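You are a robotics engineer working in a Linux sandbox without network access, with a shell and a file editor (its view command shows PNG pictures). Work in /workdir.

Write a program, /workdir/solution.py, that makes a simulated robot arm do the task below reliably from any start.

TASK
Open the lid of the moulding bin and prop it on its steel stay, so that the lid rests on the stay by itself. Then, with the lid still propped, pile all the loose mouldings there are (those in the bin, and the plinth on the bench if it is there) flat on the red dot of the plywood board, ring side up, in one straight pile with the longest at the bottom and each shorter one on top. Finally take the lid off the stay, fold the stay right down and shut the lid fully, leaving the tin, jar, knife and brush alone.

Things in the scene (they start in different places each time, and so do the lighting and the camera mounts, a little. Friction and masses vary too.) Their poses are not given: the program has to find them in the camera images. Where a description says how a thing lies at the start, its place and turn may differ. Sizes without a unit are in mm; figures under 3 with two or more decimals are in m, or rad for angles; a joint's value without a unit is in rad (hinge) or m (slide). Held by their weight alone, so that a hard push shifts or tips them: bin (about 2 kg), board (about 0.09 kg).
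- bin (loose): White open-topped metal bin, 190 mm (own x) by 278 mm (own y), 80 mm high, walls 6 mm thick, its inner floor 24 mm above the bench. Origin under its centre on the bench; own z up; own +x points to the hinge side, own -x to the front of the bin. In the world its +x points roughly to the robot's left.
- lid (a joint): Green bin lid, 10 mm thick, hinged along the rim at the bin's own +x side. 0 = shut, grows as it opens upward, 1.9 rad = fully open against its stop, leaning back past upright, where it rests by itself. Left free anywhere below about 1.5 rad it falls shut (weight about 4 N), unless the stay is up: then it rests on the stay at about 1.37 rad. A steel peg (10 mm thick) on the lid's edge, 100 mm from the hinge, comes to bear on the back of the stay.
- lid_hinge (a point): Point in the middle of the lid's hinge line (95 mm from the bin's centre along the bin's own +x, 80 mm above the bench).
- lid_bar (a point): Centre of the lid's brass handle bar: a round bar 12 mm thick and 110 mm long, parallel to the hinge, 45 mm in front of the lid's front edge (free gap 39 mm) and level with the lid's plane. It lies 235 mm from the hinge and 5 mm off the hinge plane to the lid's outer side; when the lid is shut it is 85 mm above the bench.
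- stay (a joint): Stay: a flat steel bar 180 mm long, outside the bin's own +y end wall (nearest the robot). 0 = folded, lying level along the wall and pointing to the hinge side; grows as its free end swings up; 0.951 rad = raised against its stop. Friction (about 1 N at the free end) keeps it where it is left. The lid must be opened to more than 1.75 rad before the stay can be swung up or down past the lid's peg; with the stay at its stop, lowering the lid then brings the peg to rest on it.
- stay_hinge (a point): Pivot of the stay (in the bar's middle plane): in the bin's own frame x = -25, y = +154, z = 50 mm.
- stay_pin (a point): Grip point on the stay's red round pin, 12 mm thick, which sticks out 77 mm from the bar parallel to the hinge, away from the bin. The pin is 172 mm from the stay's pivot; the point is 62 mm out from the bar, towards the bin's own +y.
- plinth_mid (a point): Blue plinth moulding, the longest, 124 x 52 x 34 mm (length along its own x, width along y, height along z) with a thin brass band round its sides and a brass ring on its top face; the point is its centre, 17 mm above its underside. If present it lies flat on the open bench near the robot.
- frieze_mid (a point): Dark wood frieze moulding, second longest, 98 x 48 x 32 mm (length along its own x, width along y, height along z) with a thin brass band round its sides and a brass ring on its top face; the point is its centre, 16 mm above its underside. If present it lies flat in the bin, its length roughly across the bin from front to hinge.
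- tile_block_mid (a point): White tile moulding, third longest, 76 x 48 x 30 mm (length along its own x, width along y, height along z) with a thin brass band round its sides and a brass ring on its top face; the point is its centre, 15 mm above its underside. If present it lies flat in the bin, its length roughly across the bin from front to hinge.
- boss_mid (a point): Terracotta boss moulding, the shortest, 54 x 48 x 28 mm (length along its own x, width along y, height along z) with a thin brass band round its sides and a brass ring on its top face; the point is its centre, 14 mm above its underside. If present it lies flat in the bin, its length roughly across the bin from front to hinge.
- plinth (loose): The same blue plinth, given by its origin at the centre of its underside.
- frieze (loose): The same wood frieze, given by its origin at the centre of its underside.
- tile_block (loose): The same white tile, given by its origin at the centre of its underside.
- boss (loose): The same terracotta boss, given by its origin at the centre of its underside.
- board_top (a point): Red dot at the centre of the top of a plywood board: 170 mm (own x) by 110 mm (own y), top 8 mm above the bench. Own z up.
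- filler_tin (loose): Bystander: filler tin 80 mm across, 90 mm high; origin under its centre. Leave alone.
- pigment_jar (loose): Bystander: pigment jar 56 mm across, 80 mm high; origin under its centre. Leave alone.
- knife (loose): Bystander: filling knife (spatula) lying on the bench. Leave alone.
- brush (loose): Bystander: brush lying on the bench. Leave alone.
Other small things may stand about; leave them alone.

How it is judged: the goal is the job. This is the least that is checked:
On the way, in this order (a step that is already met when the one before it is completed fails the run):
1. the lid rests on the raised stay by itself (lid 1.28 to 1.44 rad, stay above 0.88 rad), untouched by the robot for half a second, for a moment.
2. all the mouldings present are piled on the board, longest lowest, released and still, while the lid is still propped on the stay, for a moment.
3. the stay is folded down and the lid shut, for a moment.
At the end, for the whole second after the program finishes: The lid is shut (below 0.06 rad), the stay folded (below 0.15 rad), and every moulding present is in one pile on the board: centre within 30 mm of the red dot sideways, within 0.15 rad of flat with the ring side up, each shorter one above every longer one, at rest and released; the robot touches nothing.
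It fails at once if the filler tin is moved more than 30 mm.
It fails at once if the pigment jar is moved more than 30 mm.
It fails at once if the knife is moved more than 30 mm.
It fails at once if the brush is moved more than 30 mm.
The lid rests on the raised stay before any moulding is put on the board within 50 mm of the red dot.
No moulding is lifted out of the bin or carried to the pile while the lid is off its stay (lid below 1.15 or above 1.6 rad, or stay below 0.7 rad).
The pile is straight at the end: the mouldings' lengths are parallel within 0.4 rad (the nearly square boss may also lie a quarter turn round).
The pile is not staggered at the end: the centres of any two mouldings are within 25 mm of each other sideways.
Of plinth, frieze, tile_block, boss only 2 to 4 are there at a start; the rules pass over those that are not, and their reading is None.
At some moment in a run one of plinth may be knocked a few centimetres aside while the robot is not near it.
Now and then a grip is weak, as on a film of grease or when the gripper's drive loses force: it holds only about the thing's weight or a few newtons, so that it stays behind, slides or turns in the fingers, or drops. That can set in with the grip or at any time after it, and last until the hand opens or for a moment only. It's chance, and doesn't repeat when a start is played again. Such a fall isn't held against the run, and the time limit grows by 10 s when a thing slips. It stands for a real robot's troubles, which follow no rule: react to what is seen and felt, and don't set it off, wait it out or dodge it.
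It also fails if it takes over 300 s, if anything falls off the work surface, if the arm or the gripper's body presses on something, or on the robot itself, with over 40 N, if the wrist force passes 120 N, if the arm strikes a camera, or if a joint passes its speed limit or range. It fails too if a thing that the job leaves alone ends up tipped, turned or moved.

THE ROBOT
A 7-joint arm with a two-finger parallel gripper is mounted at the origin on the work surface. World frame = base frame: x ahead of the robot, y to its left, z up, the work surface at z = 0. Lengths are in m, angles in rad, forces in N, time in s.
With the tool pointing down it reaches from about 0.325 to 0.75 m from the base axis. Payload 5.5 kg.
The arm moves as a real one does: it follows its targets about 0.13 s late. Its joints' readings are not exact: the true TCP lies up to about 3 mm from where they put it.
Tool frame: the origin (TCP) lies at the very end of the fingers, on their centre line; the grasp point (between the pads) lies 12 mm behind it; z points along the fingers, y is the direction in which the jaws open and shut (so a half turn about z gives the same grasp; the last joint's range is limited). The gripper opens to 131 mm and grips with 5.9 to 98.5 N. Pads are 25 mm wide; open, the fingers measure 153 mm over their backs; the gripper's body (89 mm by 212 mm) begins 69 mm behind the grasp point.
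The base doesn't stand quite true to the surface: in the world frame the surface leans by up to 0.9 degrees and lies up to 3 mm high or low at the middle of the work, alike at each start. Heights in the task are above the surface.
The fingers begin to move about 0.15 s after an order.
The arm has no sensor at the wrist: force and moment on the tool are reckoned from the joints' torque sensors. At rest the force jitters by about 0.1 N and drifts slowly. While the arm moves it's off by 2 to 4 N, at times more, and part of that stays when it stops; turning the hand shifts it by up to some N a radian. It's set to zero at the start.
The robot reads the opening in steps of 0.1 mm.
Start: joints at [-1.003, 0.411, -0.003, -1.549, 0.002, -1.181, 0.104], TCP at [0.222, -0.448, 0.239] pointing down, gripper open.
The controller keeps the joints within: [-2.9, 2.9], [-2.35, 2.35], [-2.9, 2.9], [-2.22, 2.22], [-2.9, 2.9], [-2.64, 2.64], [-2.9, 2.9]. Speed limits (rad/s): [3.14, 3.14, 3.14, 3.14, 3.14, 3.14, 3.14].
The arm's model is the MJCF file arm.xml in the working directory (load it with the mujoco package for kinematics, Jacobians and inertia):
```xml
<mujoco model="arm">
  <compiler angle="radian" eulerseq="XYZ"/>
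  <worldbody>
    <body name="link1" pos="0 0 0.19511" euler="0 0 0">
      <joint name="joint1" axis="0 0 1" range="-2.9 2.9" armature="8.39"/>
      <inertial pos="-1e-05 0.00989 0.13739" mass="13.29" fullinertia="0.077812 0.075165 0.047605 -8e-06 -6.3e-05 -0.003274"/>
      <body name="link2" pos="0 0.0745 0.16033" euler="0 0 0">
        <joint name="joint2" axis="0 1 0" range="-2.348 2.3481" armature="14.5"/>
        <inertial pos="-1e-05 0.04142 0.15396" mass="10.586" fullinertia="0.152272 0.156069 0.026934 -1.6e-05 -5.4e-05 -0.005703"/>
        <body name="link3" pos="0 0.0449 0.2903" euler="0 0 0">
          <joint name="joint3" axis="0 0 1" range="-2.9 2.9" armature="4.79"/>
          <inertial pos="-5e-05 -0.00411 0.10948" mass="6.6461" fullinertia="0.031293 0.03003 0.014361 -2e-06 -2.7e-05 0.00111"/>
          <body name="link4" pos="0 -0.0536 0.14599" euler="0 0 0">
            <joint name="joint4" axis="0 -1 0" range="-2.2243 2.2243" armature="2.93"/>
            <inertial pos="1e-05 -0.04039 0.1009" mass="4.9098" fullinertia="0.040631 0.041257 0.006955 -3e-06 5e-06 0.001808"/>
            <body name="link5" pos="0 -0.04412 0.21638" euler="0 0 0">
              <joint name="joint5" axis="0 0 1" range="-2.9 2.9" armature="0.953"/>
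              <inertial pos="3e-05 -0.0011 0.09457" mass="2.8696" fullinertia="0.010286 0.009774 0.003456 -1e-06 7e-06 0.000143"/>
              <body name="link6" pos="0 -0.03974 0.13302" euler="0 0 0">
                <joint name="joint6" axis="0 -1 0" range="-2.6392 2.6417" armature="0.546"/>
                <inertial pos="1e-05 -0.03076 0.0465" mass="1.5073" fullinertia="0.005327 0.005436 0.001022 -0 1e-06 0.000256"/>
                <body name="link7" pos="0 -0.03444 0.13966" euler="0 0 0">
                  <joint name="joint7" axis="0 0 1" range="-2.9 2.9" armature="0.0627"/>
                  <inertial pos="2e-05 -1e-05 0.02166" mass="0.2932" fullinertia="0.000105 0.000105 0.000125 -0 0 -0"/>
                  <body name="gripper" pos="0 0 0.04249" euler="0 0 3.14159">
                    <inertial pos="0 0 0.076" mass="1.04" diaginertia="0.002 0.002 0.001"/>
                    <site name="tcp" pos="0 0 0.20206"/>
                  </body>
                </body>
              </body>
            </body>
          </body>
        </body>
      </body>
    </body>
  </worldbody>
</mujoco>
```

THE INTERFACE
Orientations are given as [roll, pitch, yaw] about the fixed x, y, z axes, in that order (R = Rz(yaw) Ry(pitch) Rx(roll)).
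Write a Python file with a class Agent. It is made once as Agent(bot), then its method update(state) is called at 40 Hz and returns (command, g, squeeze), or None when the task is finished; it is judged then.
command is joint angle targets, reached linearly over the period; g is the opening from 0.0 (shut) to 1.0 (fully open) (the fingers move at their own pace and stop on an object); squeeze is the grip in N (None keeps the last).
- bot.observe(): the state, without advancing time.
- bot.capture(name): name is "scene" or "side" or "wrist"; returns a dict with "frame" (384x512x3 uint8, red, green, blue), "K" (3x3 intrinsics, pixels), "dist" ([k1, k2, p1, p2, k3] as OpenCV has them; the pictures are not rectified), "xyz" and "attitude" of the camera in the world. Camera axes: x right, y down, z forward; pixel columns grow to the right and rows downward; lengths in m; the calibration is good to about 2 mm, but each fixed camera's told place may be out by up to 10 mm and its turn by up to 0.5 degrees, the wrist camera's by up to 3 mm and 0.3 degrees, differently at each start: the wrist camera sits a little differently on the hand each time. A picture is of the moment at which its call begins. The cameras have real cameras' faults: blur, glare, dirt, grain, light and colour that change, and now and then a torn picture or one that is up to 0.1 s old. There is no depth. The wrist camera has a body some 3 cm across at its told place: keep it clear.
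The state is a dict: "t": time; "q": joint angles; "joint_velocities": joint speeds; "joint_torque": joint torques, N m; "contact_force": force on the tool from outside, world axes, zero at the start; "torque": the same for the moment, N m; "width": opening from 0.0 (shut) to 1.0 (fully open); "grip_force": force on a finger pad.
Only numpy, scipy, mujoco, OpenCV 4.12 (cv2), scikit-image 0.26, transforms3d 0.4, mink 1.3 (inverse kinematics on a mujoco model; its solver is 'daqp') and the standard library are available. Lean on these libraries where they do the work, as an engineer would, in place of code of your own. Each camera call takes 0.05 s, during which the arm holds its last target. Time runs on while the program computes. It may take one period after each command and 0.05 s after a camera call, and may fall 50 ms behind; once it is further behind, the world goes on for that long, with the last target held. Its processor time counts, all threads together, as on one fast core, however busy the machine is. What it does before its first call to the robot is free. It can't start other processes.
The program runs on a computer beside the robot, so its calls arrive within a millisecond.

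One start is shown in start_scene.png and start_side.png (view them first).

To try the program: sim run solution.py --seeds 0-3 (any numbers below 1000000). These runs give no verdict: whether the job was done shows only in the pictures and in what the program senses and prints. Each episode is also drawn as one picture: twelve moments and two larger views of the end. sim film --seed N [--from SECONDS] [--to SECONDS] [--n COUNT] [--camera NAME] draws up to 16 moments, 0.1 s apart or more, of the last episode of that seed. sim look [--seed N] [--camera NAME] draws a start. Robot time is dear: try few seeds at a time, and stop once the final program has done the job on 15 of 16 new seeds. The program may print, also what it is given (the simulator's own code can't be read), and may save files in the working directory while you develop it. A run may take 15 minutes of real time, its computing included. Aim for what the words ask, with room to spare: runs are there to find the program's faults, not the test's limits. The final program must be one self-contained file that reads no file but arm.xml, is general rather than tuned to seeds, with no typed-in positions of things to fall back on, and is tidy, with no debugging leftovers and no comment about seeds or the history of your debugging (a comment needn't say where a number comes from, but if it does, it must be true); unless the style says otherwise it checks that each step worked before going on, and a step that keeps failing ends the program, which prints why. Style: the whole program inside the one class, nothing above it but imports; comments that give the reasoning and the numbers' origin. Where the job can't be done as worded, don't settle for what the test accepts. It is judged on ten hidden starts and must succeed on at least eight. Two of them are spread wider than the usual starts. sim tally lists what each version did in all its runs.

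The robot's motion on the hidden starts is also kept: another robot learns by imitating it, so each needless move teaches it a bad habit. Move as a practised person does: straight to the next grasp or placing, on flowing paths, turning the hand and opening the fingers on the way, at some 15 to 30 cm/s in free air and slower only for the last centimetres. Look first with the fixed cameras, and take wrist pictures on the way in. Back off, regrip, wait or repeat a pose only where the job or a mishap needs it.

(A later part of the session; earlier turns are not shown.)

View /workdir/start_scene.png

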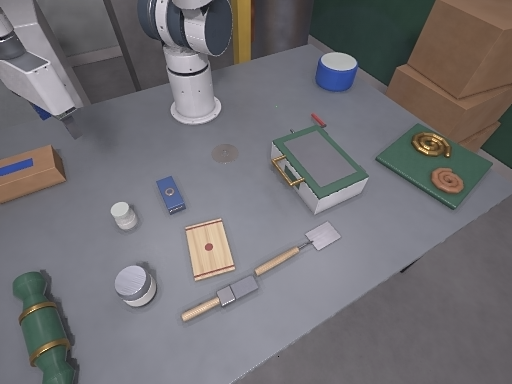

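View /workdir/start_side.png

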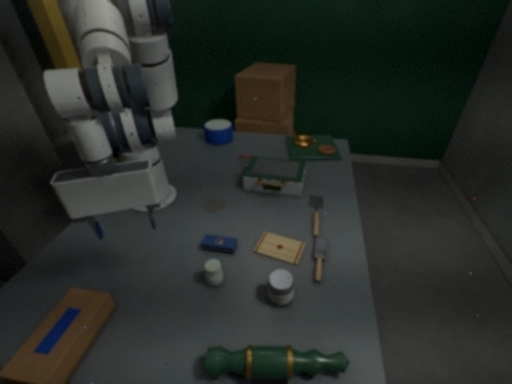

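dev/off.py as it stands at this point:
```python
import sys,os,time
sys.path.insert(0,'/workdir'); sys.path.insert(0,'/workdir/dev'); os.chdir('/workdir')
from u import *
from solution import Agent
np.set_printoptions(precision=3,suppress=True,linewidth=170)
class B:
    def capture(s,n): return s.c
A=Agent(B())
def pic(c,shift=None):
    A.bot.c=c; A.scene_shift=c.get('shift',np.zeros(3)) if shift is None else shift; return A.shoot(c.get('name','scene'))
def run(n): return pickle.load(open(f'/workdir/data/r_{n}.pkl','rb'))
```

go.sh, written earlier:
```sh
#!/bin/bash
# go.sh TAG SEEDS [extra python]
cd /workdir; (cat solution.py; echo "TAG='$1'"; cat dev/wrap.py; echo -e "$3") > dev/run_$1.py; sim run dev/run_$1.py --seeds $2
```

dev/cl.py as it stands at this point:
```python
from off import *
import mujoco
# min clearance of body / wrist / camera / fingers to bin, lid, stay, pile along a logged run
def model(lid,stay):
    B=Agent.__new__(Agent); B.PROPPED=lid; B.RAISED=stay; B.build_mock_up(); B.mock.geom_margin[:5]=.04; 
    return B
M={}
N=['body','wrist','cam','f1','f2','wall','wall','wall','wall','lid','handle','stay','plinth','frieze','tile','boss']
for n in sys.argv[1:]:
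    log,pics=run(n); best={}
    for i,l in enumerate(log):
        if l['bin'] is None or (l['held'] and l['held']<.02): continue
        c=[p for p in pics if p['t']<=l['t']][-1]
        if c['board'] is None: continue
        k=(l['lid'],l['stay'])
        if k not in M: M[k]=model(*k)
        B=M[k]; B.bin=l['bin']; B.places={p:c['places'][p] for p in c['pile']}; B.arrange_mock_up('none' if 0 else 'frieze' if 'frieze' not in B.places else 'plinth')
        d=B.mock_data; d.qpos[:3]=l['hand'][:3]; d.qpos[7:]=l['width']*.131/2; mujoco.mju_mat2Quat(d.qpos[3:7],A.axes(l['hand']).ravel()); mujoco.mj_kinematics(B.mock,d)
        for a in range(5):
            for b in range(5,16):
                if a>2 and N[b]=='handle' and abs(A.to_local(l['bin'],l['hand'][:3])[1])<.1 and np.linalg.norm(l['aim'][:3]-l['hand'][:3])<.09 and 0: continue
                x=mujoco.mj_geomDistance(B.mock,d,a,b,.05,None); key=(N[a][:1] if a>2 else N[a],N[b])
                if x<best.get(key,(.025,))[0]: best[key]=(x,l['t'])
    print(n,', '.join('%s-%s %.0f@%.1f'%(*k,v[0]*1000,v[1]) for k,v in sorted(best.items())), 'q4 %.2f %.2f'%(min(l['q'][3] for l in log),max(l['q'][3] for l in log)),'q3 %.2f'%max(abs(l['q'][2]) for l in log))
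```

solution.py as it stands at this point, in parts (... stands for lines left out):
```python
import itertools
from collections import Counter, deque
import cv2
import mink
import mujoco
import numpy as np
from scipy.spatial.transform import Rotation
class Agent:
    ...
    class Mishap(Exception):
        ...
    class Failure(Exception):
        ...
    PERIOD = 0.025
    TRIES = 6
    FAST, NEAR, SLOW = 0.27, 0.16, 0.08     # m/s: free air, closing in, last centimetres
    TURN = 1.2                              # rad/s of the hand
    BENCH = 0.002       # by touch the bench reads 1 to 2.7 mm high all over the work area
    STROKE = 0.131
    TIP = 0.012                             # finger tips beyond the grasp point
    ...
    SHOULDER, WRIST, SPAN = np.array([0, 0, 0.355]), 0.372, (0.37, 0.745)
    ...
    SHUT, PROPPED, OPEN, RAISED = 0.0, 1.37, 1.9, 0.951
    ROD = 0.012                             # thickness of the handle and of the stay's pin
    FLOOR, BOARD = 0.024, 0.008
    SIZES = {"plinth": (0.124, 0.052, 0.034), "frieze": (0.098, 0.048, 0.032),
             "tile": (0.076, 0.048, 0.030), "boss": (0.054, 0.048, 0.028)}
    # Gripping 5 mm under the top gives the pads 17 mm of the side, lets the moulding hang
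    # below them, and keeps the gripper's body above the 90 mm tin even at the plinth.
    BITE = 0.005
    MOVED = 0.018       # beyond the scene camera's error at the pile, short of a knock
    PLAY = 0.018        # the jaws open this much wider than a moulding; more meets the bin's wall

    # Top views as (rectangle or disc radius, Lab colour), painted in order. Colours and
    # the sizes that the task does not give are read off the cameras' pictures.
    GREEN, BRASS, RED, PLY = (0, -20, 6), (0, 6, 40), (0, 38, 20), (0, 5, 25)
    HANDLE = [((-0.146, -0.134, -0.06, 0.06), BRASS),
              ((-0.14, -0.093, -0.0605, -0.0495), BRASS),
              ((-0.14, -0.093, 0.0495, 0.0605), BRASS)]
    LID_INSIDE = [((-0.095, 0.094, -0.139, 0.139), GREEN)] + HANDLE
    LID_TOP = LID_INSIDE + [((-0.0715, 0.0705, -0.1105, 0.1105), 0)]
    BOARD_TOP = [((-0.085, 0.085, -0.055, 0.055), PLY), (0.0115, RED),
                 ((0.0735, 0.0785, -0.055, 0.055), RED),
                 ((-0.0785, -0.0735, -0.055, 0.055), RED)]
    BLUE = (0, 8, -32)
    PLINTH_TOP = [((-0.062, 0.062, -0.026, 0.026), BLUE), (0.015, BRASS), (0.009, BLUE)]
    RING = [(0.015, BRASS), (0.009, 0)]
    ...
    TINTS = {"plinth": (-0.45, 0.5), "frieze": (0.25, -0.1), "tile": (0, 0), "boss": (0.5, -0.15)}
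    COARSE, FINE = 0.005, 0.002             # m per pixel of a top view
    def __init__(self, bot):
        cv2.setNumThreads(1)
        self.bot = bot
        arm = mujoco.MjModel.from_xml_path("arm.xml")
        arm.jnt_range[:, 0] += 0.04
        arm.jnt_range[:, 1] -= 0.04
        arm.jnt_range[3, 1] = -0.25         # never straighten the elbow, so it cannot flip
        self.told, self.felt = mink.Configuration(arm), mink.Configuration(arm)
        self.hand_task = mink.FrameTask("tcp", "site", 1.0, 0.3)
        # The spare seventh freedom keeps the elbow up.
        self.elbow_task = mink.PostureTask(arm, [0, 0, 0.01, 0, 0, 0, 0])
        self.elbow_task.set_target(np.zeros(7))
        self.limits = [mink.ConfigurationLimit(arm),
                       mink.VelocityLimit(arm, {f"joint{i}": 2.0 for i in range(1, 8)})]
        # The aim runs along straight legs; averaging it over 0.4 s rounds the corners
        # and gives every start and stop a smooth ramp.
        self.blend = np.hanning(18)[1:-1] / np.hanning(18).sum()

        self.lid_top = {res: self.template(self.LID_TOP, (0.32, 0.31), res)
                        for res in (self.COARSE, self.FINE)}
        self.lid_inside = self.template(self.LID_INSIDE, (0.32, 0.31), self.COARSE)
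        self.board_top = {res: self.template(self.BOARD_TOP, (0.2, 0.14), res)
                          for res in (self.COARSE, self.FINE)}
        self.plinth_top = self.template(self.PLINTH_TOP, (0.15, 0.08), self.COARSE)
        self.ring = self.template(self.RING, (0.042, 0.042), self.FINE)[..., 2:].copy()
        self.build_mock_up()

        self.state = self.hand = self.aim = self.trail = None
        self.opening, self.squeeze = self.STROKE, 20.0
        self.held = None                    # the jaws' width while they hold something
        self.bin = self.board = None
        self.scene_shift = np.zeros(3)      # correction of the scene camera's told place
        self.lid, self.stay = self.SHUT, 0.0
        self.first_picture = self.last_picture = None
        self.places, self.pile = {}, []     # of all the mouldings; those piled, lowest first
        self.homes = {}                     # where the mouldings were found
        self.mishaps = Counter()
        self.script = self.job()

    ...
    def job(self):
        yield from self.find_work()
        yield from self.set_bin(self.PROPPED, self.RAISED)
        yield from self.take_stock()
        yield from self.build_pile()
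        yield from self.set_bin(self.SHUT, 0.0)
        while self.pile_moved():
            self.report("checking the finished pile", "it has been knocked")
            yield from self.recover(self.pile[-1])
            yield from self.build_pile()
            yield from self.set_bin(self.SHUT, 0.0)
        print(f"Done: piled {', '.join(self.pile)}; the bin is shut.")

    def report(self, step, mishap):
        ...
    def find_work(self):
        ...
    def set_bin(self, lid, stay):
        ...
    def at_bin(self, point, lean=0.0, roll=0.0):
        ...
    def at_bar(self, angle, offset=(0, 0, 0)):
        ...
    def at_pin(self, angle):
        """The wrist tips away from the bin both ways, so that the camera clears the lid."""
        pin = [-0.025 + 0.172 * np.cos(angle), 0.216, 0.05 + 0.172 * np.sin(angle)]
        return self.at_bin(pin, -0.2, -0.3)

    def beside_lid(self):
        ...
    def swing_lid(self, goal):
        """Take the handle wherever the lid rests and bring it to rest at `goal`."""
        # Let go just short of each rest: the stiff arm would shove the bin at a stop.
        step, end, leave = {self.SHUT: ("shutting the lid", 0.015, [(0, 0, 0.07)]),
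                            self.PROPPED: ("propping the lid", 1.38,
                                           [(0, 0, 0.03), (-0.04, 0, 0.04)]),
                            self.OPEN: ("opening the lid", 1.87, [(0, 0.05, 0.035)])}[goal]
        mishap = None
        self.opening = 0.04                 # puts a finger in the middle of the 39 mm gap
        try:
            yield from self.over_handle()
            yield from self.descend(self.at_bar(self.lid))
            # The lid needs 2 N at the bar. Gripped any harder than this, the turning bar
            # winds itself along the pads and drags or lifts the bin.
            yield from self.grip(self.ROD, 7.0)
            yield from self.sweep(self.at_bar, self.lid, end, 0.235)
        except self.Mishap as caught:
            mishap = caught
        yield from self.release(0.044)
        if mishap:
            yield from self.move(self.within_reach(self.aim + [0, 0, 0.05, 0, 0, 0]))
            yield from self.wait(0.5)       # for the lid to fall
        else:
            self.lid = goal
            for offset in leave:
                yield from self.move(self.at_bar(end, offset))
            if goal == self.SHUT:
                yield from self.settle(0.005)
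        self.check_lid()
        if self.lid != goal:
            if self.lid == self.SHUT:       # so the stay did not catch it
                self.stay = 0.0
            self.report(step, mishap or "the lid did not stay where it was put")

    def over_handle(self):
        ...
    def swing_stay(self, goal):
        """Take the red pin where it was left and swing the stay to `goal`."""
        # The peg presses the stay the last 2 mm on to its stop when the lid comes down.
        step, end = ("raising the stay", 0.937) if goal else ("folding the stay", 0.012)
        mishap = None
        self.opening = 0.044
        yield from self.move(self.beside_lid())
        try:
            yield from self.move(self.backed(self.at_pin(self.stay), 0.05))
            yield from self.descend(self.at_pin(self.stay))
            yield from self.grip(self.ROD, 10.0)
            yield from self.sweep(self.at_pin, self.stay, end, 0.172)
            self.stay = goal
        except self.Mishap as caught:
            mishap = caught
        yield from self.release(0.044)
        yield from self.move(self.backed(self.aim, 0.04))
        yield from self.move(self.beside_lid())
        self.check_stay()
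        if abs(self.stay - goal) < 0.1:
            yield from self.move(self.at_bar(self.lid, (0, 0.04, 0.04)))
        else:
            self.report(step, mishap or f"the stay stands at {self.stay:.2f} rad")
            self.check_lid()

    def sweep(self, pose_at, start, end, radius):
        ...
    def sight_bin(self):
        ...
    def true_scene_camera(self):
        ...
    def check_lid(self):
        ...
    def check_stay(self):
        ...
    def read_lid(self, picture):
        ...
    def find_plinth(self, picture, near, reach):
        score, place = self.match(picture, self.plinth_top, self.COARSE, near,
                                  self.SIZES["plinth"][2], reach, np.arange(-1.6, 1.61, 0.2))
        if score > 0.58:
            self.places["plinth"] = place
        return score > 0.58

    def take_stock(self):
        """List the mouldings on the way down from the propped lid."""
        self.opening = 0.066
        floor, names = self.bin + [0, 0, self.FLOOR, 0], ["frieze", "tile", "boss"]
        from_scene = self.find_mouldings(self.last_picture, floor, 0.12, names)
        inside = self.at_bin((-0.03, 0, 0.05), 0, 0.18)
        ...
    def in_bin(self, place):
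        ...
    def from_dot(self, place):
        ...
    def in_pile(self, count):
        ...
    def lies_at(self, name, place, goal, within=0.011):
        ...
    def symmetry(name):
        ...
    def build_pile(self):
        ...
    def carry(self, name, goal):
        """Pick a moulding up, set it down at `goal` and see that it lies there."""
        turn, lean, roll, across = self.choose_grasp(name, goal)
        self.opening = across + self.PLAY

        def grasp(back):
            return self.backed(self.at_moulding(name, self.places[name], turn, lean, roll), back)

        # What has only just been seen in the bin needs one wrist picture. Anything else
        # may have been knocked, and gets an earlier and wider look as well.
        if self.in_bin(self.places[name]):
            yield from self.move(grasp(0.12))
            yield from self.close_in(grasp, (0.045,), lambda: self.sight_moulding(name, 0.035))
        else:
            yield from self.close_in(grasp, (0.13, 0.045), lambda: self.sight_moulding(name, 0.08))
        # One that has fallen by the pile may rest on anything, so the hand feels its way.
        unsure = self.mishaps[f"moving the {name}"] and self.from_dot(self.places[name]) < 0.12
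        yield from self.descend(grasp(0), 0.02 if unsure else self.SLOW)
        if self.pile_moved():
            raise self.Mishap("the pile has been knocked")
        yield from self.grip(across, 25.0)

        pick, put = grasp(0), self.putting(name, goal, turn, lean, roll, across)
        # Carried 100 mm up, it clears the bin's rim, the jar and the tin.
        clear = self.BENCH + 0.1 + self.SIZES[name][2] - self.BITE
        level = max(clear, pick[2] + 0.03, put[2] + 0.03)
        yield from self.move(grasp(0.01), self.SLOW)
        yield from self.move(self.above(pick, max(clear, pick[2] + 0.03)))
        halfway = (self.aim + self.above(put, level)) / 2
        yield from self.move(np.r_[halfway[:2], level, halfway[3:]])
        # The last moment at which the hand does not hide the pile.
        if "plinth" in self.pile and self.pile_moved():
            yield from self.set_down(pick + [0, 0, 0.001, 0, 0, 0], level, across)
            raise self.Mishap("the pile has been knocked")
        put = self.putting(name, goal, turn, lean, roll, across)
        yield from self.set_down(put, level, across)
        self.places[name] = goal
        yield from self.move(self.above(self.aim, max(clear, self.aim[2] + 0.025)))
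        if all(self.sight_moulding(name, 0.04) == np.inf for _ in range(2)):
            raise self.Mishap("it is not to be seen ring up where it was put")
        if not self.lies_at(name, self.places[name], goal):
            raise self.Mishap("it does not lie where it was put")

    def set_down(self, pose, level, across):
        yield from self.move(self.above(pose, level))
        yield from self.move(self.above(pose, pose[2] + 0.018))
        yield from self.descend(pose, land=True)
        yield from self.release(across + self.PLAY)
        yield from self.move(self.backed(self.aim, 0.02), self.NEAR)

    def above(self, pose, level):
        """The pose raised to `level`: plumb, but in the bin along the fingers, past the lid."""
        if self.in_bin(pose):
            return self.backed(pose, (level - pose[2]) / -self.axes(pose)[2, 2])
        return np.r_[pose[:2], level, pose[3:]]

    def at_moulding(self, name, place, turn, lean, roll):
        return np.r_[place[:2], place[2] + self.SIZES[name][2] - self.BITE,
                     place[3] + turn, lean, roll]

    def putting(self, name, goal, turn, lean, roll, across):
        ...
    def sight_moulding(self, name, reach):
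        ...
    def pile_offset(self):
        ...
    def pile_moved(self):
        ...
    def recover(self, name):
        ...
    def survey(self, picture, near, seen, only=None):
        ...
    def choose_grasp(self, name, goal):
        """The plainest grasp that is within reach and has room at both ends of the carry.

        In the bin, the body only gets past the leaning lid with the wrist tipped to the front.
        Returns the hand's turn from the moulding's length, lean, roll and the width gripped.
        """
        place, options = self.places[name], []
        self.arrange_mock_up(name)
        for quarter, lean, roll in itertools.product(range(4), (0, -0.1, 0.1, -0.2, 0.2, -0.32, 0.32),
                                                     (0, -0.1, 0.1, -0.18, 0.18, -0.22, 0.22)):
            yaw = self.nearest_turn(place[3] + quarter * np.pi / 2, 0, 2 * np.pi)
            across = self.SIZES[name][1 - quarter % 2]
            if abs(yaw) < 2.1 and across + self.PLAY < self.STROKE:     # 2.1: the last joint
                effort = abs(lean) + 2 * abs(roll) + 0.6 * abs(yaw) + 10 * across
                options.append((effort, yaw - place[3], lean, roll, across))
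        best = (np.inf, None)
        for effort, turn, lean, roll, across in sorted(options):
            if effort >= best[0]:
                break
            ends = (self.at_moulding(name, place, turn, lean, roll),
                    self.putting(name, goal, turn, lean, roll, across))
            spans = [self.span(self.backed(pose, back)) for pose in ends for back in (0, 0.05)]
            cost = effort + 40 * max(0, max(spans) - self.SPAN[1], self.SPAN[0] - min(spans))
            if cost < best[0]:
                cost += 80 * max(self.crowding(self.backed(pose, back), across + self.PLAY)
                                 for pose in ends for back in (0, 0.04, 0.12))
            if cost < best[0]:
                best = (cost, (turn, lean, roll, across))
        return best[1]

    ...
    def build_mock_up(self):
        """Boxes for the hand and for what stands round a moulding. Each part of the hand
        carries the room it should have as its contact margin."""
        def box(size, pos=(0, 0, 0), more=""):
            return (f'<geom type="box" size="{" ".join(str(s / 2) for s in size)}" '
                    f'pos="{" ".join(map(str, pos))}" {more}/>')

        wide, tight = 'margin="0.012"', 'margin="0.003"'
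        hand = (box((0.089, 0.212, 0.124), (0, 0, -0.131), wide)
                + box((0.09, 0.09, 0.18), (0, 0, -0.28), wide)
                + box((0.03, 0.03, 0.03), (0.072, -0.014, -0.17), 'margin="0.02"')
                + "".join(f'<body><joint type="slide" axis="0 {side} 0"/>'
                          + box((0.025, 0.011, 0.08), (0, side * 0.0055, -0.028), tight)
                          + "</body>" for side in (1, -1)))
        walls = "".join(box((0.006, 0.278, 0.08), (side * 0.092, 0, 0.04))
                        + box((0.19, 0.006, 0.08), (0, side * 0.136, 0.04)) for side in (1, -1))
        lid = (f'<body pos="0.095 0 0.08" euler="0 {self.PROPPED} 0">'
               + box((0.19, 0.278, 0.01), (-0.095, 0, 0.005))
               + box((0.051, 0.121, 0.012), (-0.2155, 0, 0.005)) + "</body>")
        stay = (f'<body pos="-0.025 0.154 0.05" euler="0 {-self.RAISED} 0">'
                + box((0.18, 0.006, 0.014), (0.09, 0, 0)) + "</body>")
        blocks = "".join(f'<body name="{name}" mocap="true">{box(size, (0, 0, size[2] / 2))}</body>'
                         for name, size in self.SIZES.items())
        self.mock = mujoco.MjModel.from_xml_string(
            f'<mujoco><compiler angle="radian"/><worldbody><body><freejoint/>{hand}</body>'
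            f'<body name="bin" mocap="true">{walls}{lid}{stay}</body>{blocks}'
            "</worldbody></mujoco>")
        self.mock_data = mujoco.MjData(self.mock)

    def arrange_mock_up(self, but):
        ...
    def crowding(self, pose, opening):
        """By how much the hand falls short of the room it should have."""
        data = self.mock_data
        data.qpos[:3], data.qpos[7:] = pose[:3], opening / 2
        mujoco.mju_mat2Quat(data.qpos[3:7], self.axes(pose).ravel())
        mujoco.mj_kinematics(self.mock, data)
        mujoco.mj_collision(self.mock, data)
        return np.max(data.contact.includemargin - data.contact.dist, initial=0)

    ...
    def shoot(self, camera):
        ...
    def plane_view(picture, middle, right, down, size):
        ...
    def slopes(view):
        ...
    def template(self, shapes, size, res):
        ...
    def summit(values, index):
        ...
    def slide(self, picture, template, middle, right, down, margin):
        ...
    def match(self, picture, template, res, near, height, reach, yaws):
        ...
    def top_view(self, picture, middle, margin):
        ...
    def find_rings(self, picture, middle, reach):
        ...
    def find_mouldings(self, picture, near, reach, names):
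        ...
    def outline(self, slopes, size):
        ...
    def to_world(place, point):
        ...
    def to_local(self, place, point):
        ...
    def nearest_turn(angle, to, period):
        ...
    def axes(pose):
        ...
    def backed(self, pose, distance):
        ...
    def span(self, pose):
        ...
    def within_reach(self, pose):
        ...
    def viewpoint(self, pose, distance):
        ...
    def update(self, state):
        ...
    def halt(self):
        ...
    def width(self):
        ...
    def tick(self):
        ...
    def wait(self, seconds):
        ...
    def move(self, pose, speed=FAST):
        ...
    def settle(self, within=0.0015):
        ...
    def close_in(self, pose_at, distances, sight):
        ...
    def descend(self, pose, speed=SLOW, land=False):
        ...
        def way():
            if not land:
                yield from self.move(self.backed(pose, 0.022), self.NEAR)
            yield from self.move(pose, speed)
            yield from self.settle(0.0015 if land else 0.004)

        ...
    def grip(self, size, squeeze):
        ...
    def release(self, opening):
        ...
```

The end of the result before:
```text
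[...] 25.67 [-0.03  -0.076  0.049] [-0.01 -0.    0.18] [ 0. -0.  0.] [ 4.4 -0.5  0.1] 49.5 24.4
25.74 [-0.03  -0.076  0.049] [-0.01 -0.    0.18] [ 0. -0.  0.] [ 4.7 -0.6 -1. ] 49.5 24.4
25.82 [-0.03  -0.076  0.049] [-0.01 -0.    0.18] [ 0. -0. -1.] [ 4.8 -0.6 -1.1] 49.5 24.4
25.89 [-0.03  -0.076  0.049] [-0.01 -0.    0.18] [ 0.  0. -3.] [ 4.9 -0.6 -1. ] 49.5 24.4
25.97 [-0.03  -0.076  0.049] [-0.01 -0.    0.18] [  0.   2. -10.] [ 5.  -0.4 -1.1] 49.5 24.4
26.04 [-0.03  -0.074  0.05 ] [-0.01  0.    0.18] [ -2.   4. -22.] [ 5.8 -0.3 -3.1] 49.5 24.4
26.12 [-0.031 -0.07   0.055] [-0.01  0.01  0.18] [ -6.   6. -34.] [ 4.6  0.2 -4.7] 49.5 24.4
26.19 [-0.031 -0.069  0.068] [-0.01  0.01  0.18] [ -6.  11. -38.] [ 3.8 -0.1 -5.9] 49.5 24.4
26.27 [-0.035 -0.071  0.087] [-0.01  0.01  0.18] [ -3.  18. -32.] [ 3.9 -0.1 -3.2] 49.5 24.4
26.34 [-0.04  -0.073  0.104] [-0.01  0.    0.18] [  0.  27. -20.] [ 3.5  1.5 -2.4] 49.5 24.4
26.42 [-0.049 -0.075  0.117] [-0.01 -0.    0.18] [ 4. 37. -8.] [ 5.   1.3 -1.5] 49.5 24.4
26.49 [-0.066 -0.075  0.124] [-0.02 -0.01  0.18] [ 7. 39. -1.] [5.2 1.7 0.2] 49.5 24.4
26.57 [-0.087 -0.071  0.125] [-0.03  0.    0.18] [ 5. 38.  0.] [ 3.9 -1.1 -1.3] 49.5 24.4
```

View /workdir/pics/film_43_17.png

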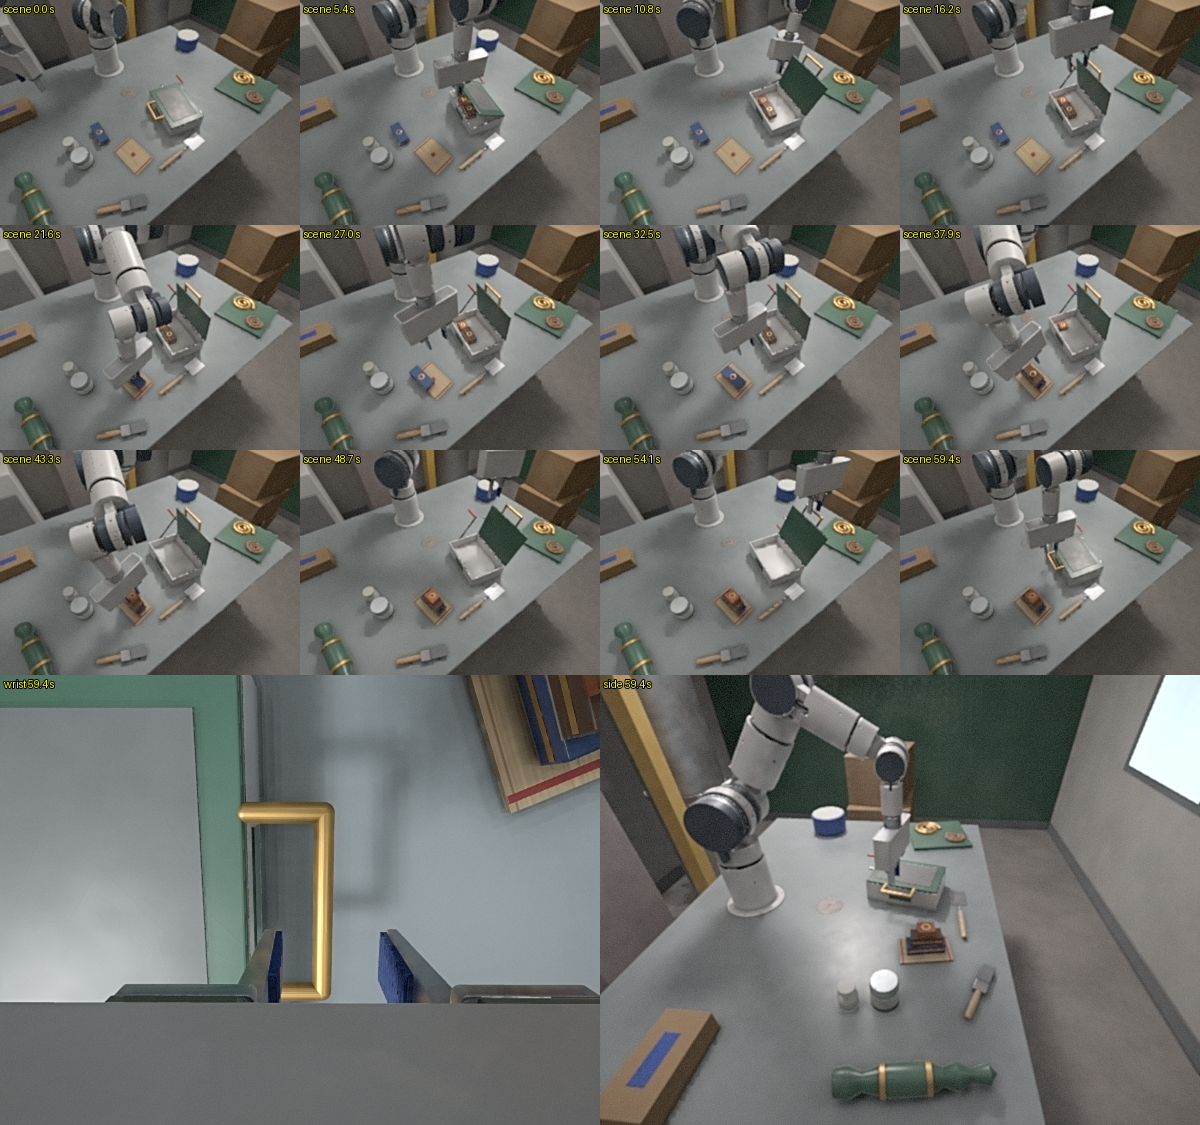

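```bash
cd /workdir; python - <<'E'
s=open('dev/cl.py').read()
a=s.index("        for a in range(5):"); b=s.index("    print(n,")
s=s[:a]+'''        mujoco.mj_collision(B.mock,d)
        for (a,b),x in zip(d.contact.geom,d.contact.dist):
            a,b=sorted((a,b))
            if b<5: continue
            if a>2 and N[b]=='handle' and l['width']<.36: continue
            key=(N[a][:1] if a>2 else N[a],N[b])
            if x<best.get(key,(.025,))[0]: best[key]=(x,l['t'])
'''+s[b:]
open('dev/cl.py','w').write(s)
w=open('dev/wrap.py').read()
w=w.replace("    note=[]",'''    def sight_moulding(s,n,r):
        x=super().sight_moulding(n,r); s.note.append('s%.0f'%(x*1000)); return x
    def sight_bin(s):
        x=super().sight_bin(); s.note.append('b%.0f'%(x*1000)); return x
    note=[]''')
open('dev/wrap.py','w').write(w)
E
python dev/cl.py c_4 c_9 c_17 c_21 b_0 b_20; cat > dev/t8.py <<'E'
from off import *
for n in sys.argv[1:]:
    log,pics=run(n); print(n)
    for c in pics:
        if c['who'] in('take_stock','sight_moulding') or (c['who'] in ('check_lid',) and c['lid']==1.37):
            A.bin=c['bin']; inb=A.in_bin(c['hand']) or c['who']!='sight_moulding'
            if not inb: continue
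            r=A.find_mouldings(pic(c),A.bin+[0,0,.024,0],.12,['frieze','tile','boss'])
            print('  %.1f %-6s'%(c['t'],c['name']),'  '.join('%s %.2f %s %.2f'%(nm,sc,(1000*A.to_local(A.bin,p[:3])[:2]).round(),A.nearest_turn(p[3]-A.bin[3]+np.pi/2,0,np.pi)) for sc,nm,p in r))
E
python dev/t8.py c_4 c_9 c_17 c_21
```

```text
c_4 body-handle 15@26.2, body-lid 15@26.2, f-lid 11@50.2, f-plinth 10@28.8, f-tile 8@35.5, f-wall 4@31.6 q4 -1.94 -0.81 q3 0.00
c_9 body-handle 22@25.1, body-lid 18@30.4, f-lid 12@46.0, f-plinth 9@27.1, f-tile 8@32.0, f-wall -2@23.8 q4 -1.96 -0.77 q3 0.00
c_17 body-handle 16@25.5, body-lid 18@25.5, body-stay 15@41.0, body-wall 25@34.6, f-frieze -59@43.7, f-lid 12@57.6, f-plinth 10@37.2, f-wall 2@40.0 q4 -1.85 -0.73 q3 0.00
c_21 body-handle 15@26.4, body-lid 16@26.4, body-stay 16@32.7, f-frieze 8@35.0, f-lid 11@49.3, f-plinth 11@28.8, f-wall 5@31.4 q4 -1.96 -0.80 q3 0.00
b_0 body-handle 9@18.9, body-lid 13@18.9, f-frieze 10@25.9, f-lid 12@39.9, f-wall -8@22.9 q4 -2.09 -0.81 q3 0.00
b_20 body-handle 19@30.1, body-lid 21@29.9, f-frieze 8@31.9, f-lid 11@45.9, f-plinth 12@26.6, f-wall -2@23.5 q4 -2.02 -0.82 q3 0.00
c_4
  16.0 scene  tile 1.67 [-30. -76.] 0.04  boss 1.13 [-33.   2.] -0.05
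  16.7 wrist  boss 1.77 [-33.   2.] -0.03  tile 1.74 [-30. -73.] 0.03
  24.5 wrist  tile 1.82 [-29. -76.] 0.03
  31.3 wrist  boss 1.79 [-34.   1.] -0.03
c_9
  15.8 scene  boss 1.40 [-37. -75.] 0.05  tile 1.15 [-40.   5.] 0.05
  16.5 wrist  tile 1.76 [-40.   3.] 0.04  boss 1.75 [-37. -76.] 0.08
  23.5 wrist  tile 1.71 [-40.   2.] 0.05  boss 1.69 [-37. -76.] 0.09
  28.7 wrist  boss 1.71 [-36. -77.] 0.08
c_17
  15.7 scene  boss 1.49 [-35.  75.] -0.02  frieze 1.43 [-32.   1.] -0.02
  16.4 wrist  boss 1.74 [-34.  76.] -0.02  frieze 1.65 [-34.  -1.] -0.02
  23.7 wrist  frieze 1.65 [-33.  -0.] -0.02
  27.3 scene  boss 1.51 [-35.  75.] -0.02  frieze 1.45 [-32.   1.] -0.02
  33.4 wrist  frieze 1.63 [-33.  -0.] -0.02
  39.3 wrist  boss 1.75 [-34.  80.] -0.04
c_21
  16.2 scene  boss 0.95 [-30.  84.] -0.05
  16.9 wrist  boss 1.77 [-31.  82.] -0.06  frieze 1.72 [-30.   2.] -0.02
  24.7 wrist  frieze 1.66 [-30.   3.] -0.01
  31.0 wrist  boss 1.75 [-31.  86.] -0.02
```

```bash
cd /workdir; cp solution.py dev/v_margin.py; sed -i 's/^from off import \*/from off import *\nfrom v_margin import Agent/' dev/cl.py; python - <<'E'
s=open('solution.py').read()
def rep(x,y):
    global s
    assert s.count(x)==1,(s.count(x),x)
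    s=s.replace(x,y)
def between(x,y,new):
    global s
    a=s.index(x); b=s.index(y,a); s=s[:a]+new+s[b:]
between('''        """Boxes for the hand''','''        walls = ''','''        """Boxes for the hand, grown by the room it should have, and for what stands
        round a moulding."""
        def box(size, pos, room=0.0):
            return (f'<geom type="box" size="{" ".join(str(side / 2 + room) for side in size)}" '
                    f'pos="{" ".join(map(str, pos))}"/>')

        body = box((0.089, 0.212, 0.124), (0, 0, -0.131), 0.009)
        wrist = box((0.09, 0.09, 0.18), (0, 0, -0.28), 0.009)
        camera = box((0.03, 0.03, 0.03), (0.072, -0.014, -0.17), 0.015)
        fingers = "".join(f'<body><joint type="slide" axis="0 {side} 0"/>'
                          + box((0.025, 0.011, 0.08), (0, side * 0.0055, -0.028), 0.002)
                          + "</body>" for side in (1, -1))
''')
rep("<body><freejoint/>{hand}</body>'","'\n            f'<body><freejoint/>{body}{wrist}{camera}{fingers}</body>'")
rep("np.max(data.contact.includemargin - data.contact.dist, initial=0)","np.max(-data.contact.dist, initial=0)")
rep('''        """The wrist tips away from the bin both ways, so that the camera clears the lid."""''','''        """The wrist tips away from the bin both ways, so that the camera clears the lid.
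        Once the camera is above the lid it leans less, which spares the folded elbow."""''')
rep("return self.at_bin(pin, -0.2, -0.3)","return self.at_bin(pin, np.interp(angle, (0.45, 0.95), (-0.2, -0.06)), -0.3)")
rep('"site", 1.0, 0.3)','"site", 1.0, 0.15)')
rep("[0, 0, 0.01, 0, 0, 0, 0]","[0, 0, 0.005, 0, 0, 0, 0]")
rep("""            return self.backed(self.at_moulding(name, self.places[name], turn, lean, roll), back)""","""            return self.way_in(self.at_moulding(name, self.places[name], turn, lean, roll), back)""")
rep("""        yield from self.descend(grasp(0), 0.02 if unsure else self.SLOW)
""","""        yield from self.move(grasp(0.04 if unsure else 0.022), self.NEAR)
        yield from self.descend(grasp(0), 0.025 if unsure else self.SLOW)
""")
rep('''    def above(self, pose, level):
        """The pose raised to `level`: plumb, but in the bin along the fingers, past the lid."""
        if self.in_bin(pose):
            return self.backed(pose, (level - pose[2]) / -self.axes(pose)[2, 2])
''','''    def way_in(self, pose, back):
        """A pose on the way to a grasp. High up the way runs along the tipped fingers, past
        the lid; the last 55 mm are steeper, so that the front finger misses the bin's rim."""
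        way = self.backed(pose, back) - pose
        way[:2] *= np.interp(back, (0.055, 0.12), (0.4, 1))
        return pose + way

    def above(self, pose, level):
        """The pose raised to `level`: plumb, but in the bin along the fingers, past the lid."""
        if self.in_bin(pose):
            return self.backed(pose, (level - pose[2]) / -self.axes(pose)[2, 2])
''')
rep("""self.crowding(self.backed(pose, back), across + self.PLAY)
                                 for pose in ends for back in (0, 0.04, 0.12))""","""self.crowding(self.way_in(pose, back), across + self.PLAY)
                                 for pose in ends for back in (0, 0.055, 0.12))""")
rep("""            if not land:
                yield from self.move(self.backed(pose, 0.022), self.NEAR)
""","")
rep("""            yield from self.move(self.backed(self.at_pin(self.stay), 0.05))
""","""            yield from self.move(self.backed(self.at_pin(self.stay), 0.05))
            yield from self.move(self.backed(self.at_pin(self.stay), 0.022), self.NEAR)
""")
rep("""            yield from self.over_handle()
""","""            yield from self.over_handle()
            yield from self.move(self.at_bar(self.lid, (0, 0, 0.022)), self.NEAR)
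""")
rep("PLAY = 0.018","PLAY = 0.017")
open('solution.py','w').write(s)
E
python -m pyflakes solution.py; dev/go.sh d 2,5,10,13,16,18,19,23
```

```text
seed 2: ran (52.58 s, 0.53 s of it while the program computed)
  peaks (forces smoothed over 0.04 s; joint_speed as a share of its limit): {'wrist_N': 20.52, 'joint_speed': 0.35}
  printed:
    30.9 s, moving the boss: it slipped out of the fingers
    Done: piled frieze, tile, boss; the bin is shut.
    log d 2 b6; b1; 7.7 lid 0.69 1.90 [ -5. -10.]; 15.7 lid 0.39 1.37 [-10.  -0.]; 
       16.4 frieze [-32.  83.  24.] [0.   0.   0.18 0.05]; s2; w 49.6 Fz -2; s1; off [-1. -1.  0. 10.]; 
       21.7 tile [-31. -74.  24.] [0.   0.   0.18 0.05]; s2; po 2; w 49.5 Fz -2; s2; off [1. 1. 0. 3.]; 
       27.5 boss [-34.   3.  24.] [0.   0.   0.18 0.05]; s0; po 4; po 4; off [-1. -1.  0. 10.]; off [1. 1. 0. 3.]; off [ 62. 334. -46. 460.]; 31.8 lid 0.32 1.37 [-7. -1.]; 
       31.8 boss [-28.   5.  24.] [0.   0.   0.22 0.05]; s1; po 4; w 50.1 Fz -1; s2; off [ 1.  2.  0. -9.]; 41.1 lid 0.69 1.90 [-8. -4.]; 51.1 lid 0.67 0.00 [ 3. -2.]; po 5
seed 5: ran (43.29 s, 0.47 s of it while the program computed)
  peaks (forces smoothed over 0.04 s; joint_speed as a share of its limit): {'wrist_N': 20.75, 'joint_speed': 0.39}
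  printed:
    21.5 s, moving the frieze: it is not to be seen ring up where it was put
    Done: piled frieze, boss; the bin is shut.
    log d 5 b4; b1; 7.7 lid 0.77 1.90 [-2.  1.]; 15.7 lid 0.61 1.37 [-8. -0.]; 
       16.4 frieze [-30. -78.  24.] [0.   0.   0.22 0.05]; s1; w 49.9 Fz 0; sinf; sinf; off [-3. -1.  0. -0.]; 22.4 lid 0.65 1.37 [-8. -1.]; 
       22.4 boss [-38.  78.  24.] [0.   0.   0.18 0.05]; s1; po 0; w 49.6 Fz -1; s1; off [ 1.  1.  0. -4.]; 32.0 lid 0.76 1.90 [-8. -4.]; 41.9 lid 0.50 0.00 [ 6. -2.]; po 2
seed 10: ran (47.09 s, 0.42 s of it while the program computed)
  peaks (forces smoothed over 0.04 s; joint_speed as a share of its limit): {'wrist_N': 18.36, 'joint_speed': 0.32}
  printed:
    Done: piled plinth, boss; the bin is shut.
    log d 10 b6; b5; 8.0 lid 0.62 1.90 [-3.  2.]; 16.1 lid 0.48 1.37 [-9.  1.]; 
       16.8 plinth [-286.  202.    0.] [0.   0.   0.   0.05]; s3; s2; w 51.9 Fz -1; s3; off [ 2.  2.  0. -0.]; 
       22.7 boss [-32. -73.  24.] [0.   0.   0.18 0.05]; s1; po 2; po 2; w 49.5 Fz -0; s3; off [  2.   2.   0. -41.]; 35.7 lid 0.64 1.90 [-9. -0.]; 45.7 lid 0.62 0.00 [1. 1.]; po 2
seed 13: ran (44.58 s, 0.42 s of it while the program computed)
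  peaks (forces smoothed over 0.04 s; joint_speed as a share of its limit): {'wrist_N': 14.1, 'joint_speed': 0.31}
  printed:
    Done: piled plinth, frieze; the bin is shut.
    log d 13 b4; b1; 8.2 lid 0.67 1.90 [-0. -5.]; 16.2 lid 0.50 1.37 [-4. -3.]; 
       16.9 plinth [-373.  191.    0.] [0.   0.   0.   0.05]; s3; s1; w 51.9 Fz -0; s2; off [ 0. -2.  0. -2.]; 
       22.6 frieze [-34.  82.  24.] [0.   0.   0.18 0.05]; s1; po 1; po 1; w 49.6 Fz -1; s2; off [  0.  -0.   0. -53.]; 33.3 lid 0.70 1.90 [-3. -6.]; 43.2 lid 0.59 0.00 [ 1. -2.]; po 2
seed 16: ran (45.58 s, 0.48 s of it while the program computed)
  peaks (forces smoothed over 0.04 s; joint_speed as a share of its limit): {'wrist_N': 16.92, 'joint_speed': 0.39}
  printed:
    Done: piled tile, boss; the bin is shut.
    log d 16 b8; b1; 7.9 lid 0.88 1.90 [-4. -0.]; 15.7 lid 0.73 1.37 [-8. -7.]; 
       16.4 tile [-28.   5.  24.] [0.   0.   0.18 0.05]; s1; w 49.6 Fz -0; s1; off [ 1.  1.  0. 14.]; 
       22.2 boss [-29. -75.  24.] [0.   0.   0.18 0.05]; s1; po 8; w 49.5 Fz -2; s3; off [ 1.  2.  0. 47.]; 34.3 lid 0.88 1.90 [-10.  -3.]; 44.2 lid 0.65 0.00 [-2.  0.]; po 9
seed 18: ran (65.0 s, 0.45 s of it while the program computed)
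  peaks (forces smoothed over 0.04 s; joint_speed as a share of its limit): {'wrist_N': 13.39, 'joint_speed': 0.4}
  printed:
    20.0 s, moving the plinth: it slipped out of the fingers
    28.1 s, moving the frieze: the pile has been knocked
    41.9 s, moving the frieze: it is not to be seen ring up where it was put
    Done: piled plinth, frieze, boss; the bin is shut.
    log d 18 b10; b1; 8.0 lid 0.59 1.90 [ 1. -2.]; 15.9 lid 0.50 1.37 [-3. -8.]; 
       16.7 plinth [-392.   77.    0.] [0.   0.   0.   0.05]; s5; s1; off [-201.  -24.   -8.   43.]; 20.9 lid 0.56 1.37 [-3.  0.]; 
       20.9 plinth [-395.   85.    0.] [0.   0.   0.   0.05]; s1; s0; w 51.9 Fz -2; s1; off [-0. -1.  0. -5.]; 
       25.6 frieze [-28. -77.  24.] [ 0.   -0.1   0.22  0.05]; s1; po 54; po 54; off [ 52.   7.   0. -11.]; 29.3 lid 0.15 1.90 [13. -3.]; 
       29.3 plinth [-372. -169.    8.] [ 0.   -0.1   0.    0.05]; s7; s1; w 51.9 Fz -1; s1; off [ 0. -1.  0. -2.]; 
       35.9 frieze [-27. -76.  24.] [ 0.   -0.1   0.22  0.05]; s0; po 2; po 2; w 49.9 Fz -2; sinf; sinf; off [ 0. -1.  0. -2.]; off [ -0.   1.   0. -22.]; 42.8 lid 0.62 1.37 [-3. -0.]; 
       42.8 boss [-24.  80.  24.] [ 0.   -0.1   0.22  0.05]; s1; po 4; po 4; w 50.1 Fz -1; s3; off [  0.   2.   0. -51.]; 53.7 lid 0.62 1.90 [-2. -5.]; 63.6 lid 0.66 0.00 [ 1. -1.]; po 5
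seed 19: ran (44.19 s, 0.52 s of it while the program computed)
  peaks (forces smoothed over 0.04 s; joint_speed as a share of its limit): {'wrist_N': 15.22, 'joint_speed': 0.24}
  printed:
    Done: piled tile, boss; the bin is shut.
    log d 19 b11; b1; 8.0 lid 0.88 1.90 [-1.  1.]; 16.1 lid 0.77 1.37 [-6. -2.]; 
       16.8 tile [-31.   3.  24.] [0.   0.   0.22 0.05]; s0; w 49.9 Fz -2; s1; off [ 1.  1.  0. -4.]; 
       22.1 boss [-33.  79.  24.] [0.   0.   0.18 0.05]; s1; po 2; w 49.6 Fz -1; s3; off [1. 2. 0. 4.]; 32.9 lid 0.86 1.90 [-7. -2.]; 42.8 lid 0.67 0.00 [ 3. -1.]; po 4
seed 23: ran (58.3 s, 0.45 s of it while the program computed)
  peaks (forces smoothed over 0.04 s; joint_speed as a share of its limit): {'wrist_N': 15.51, 'joint_speed': 0.45}
  printed:
    19.4 s, moving the plinth: it slipped out of the fingers
    22.7 s, moving the plinth: it slipped out of the fingers
    Done: piled plinth, frieze, boss; the bin is shut.
    log d 23 b3; b1; 7.8 lid 0.83 1.90 [-2. -6.]; 15.8 lid 0.74 1.37 [-4. -5.]; 
       16.4 plinth [-259.  127.    0.] [0.   0.   0.   0.05]; s3; s0; off [-142.  161.   -8.  268.]; 20.4 lid 0.78 1.37 [-4. -4.]; 
       20.4 plinth [-258.  137.    0.] [0.   0.   0.   0.05]; s1; s0; off [-148.  160.   -8.  266.]; 23.6 lid 0.76 1.37 [-5. -4.]; 
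       23.6 plinth [-257.  142.    0.] [0.   0.   0.   0.05]; s1; s0; w 51.9 Fz -2; s1; off [ 1.  0.  0. -5.]; 
       28.3 frieze [-30. -70.  24.] [0.   0.   0.18 0.05]; s1; po 1; po 1; w 49.5 Fz -1; s0; off [ 0.  0.  0. -1.]; 
       34.8 boss [-29.   7.  24.] [0.   0.   0.22 0.05]; s7; s0; po 1; po 15; w 50.1 Fz -1; s1; off [ 0.  1.  0. 31.]; 47.0 lid 0.82 1.90 [-5. -6.]; 56.9 lid 0.60 0.00 [-3. -3.]; po 2
seed 2 drawn, picture: /workdir/pics/film_51_2.png
seed 5 drawn, picture: /workdir/pics/film_51_5.png
seed 10 drawn, picture: /workdir/pics/film_51_10.png
seed 13 drawn, picture: /workdir/pics/film_51_13.png
seed 16 drawn, picture: /workdir/pics/film_51_16.png
seed 18 drawn, picture: /workdir/pics/film_51_18.png
seed 19 drawn, picture: /workdir/pics/film_51_19.png
seed 23 drawn, picture: /workdir/pics/film_51_23.png
8 run
```

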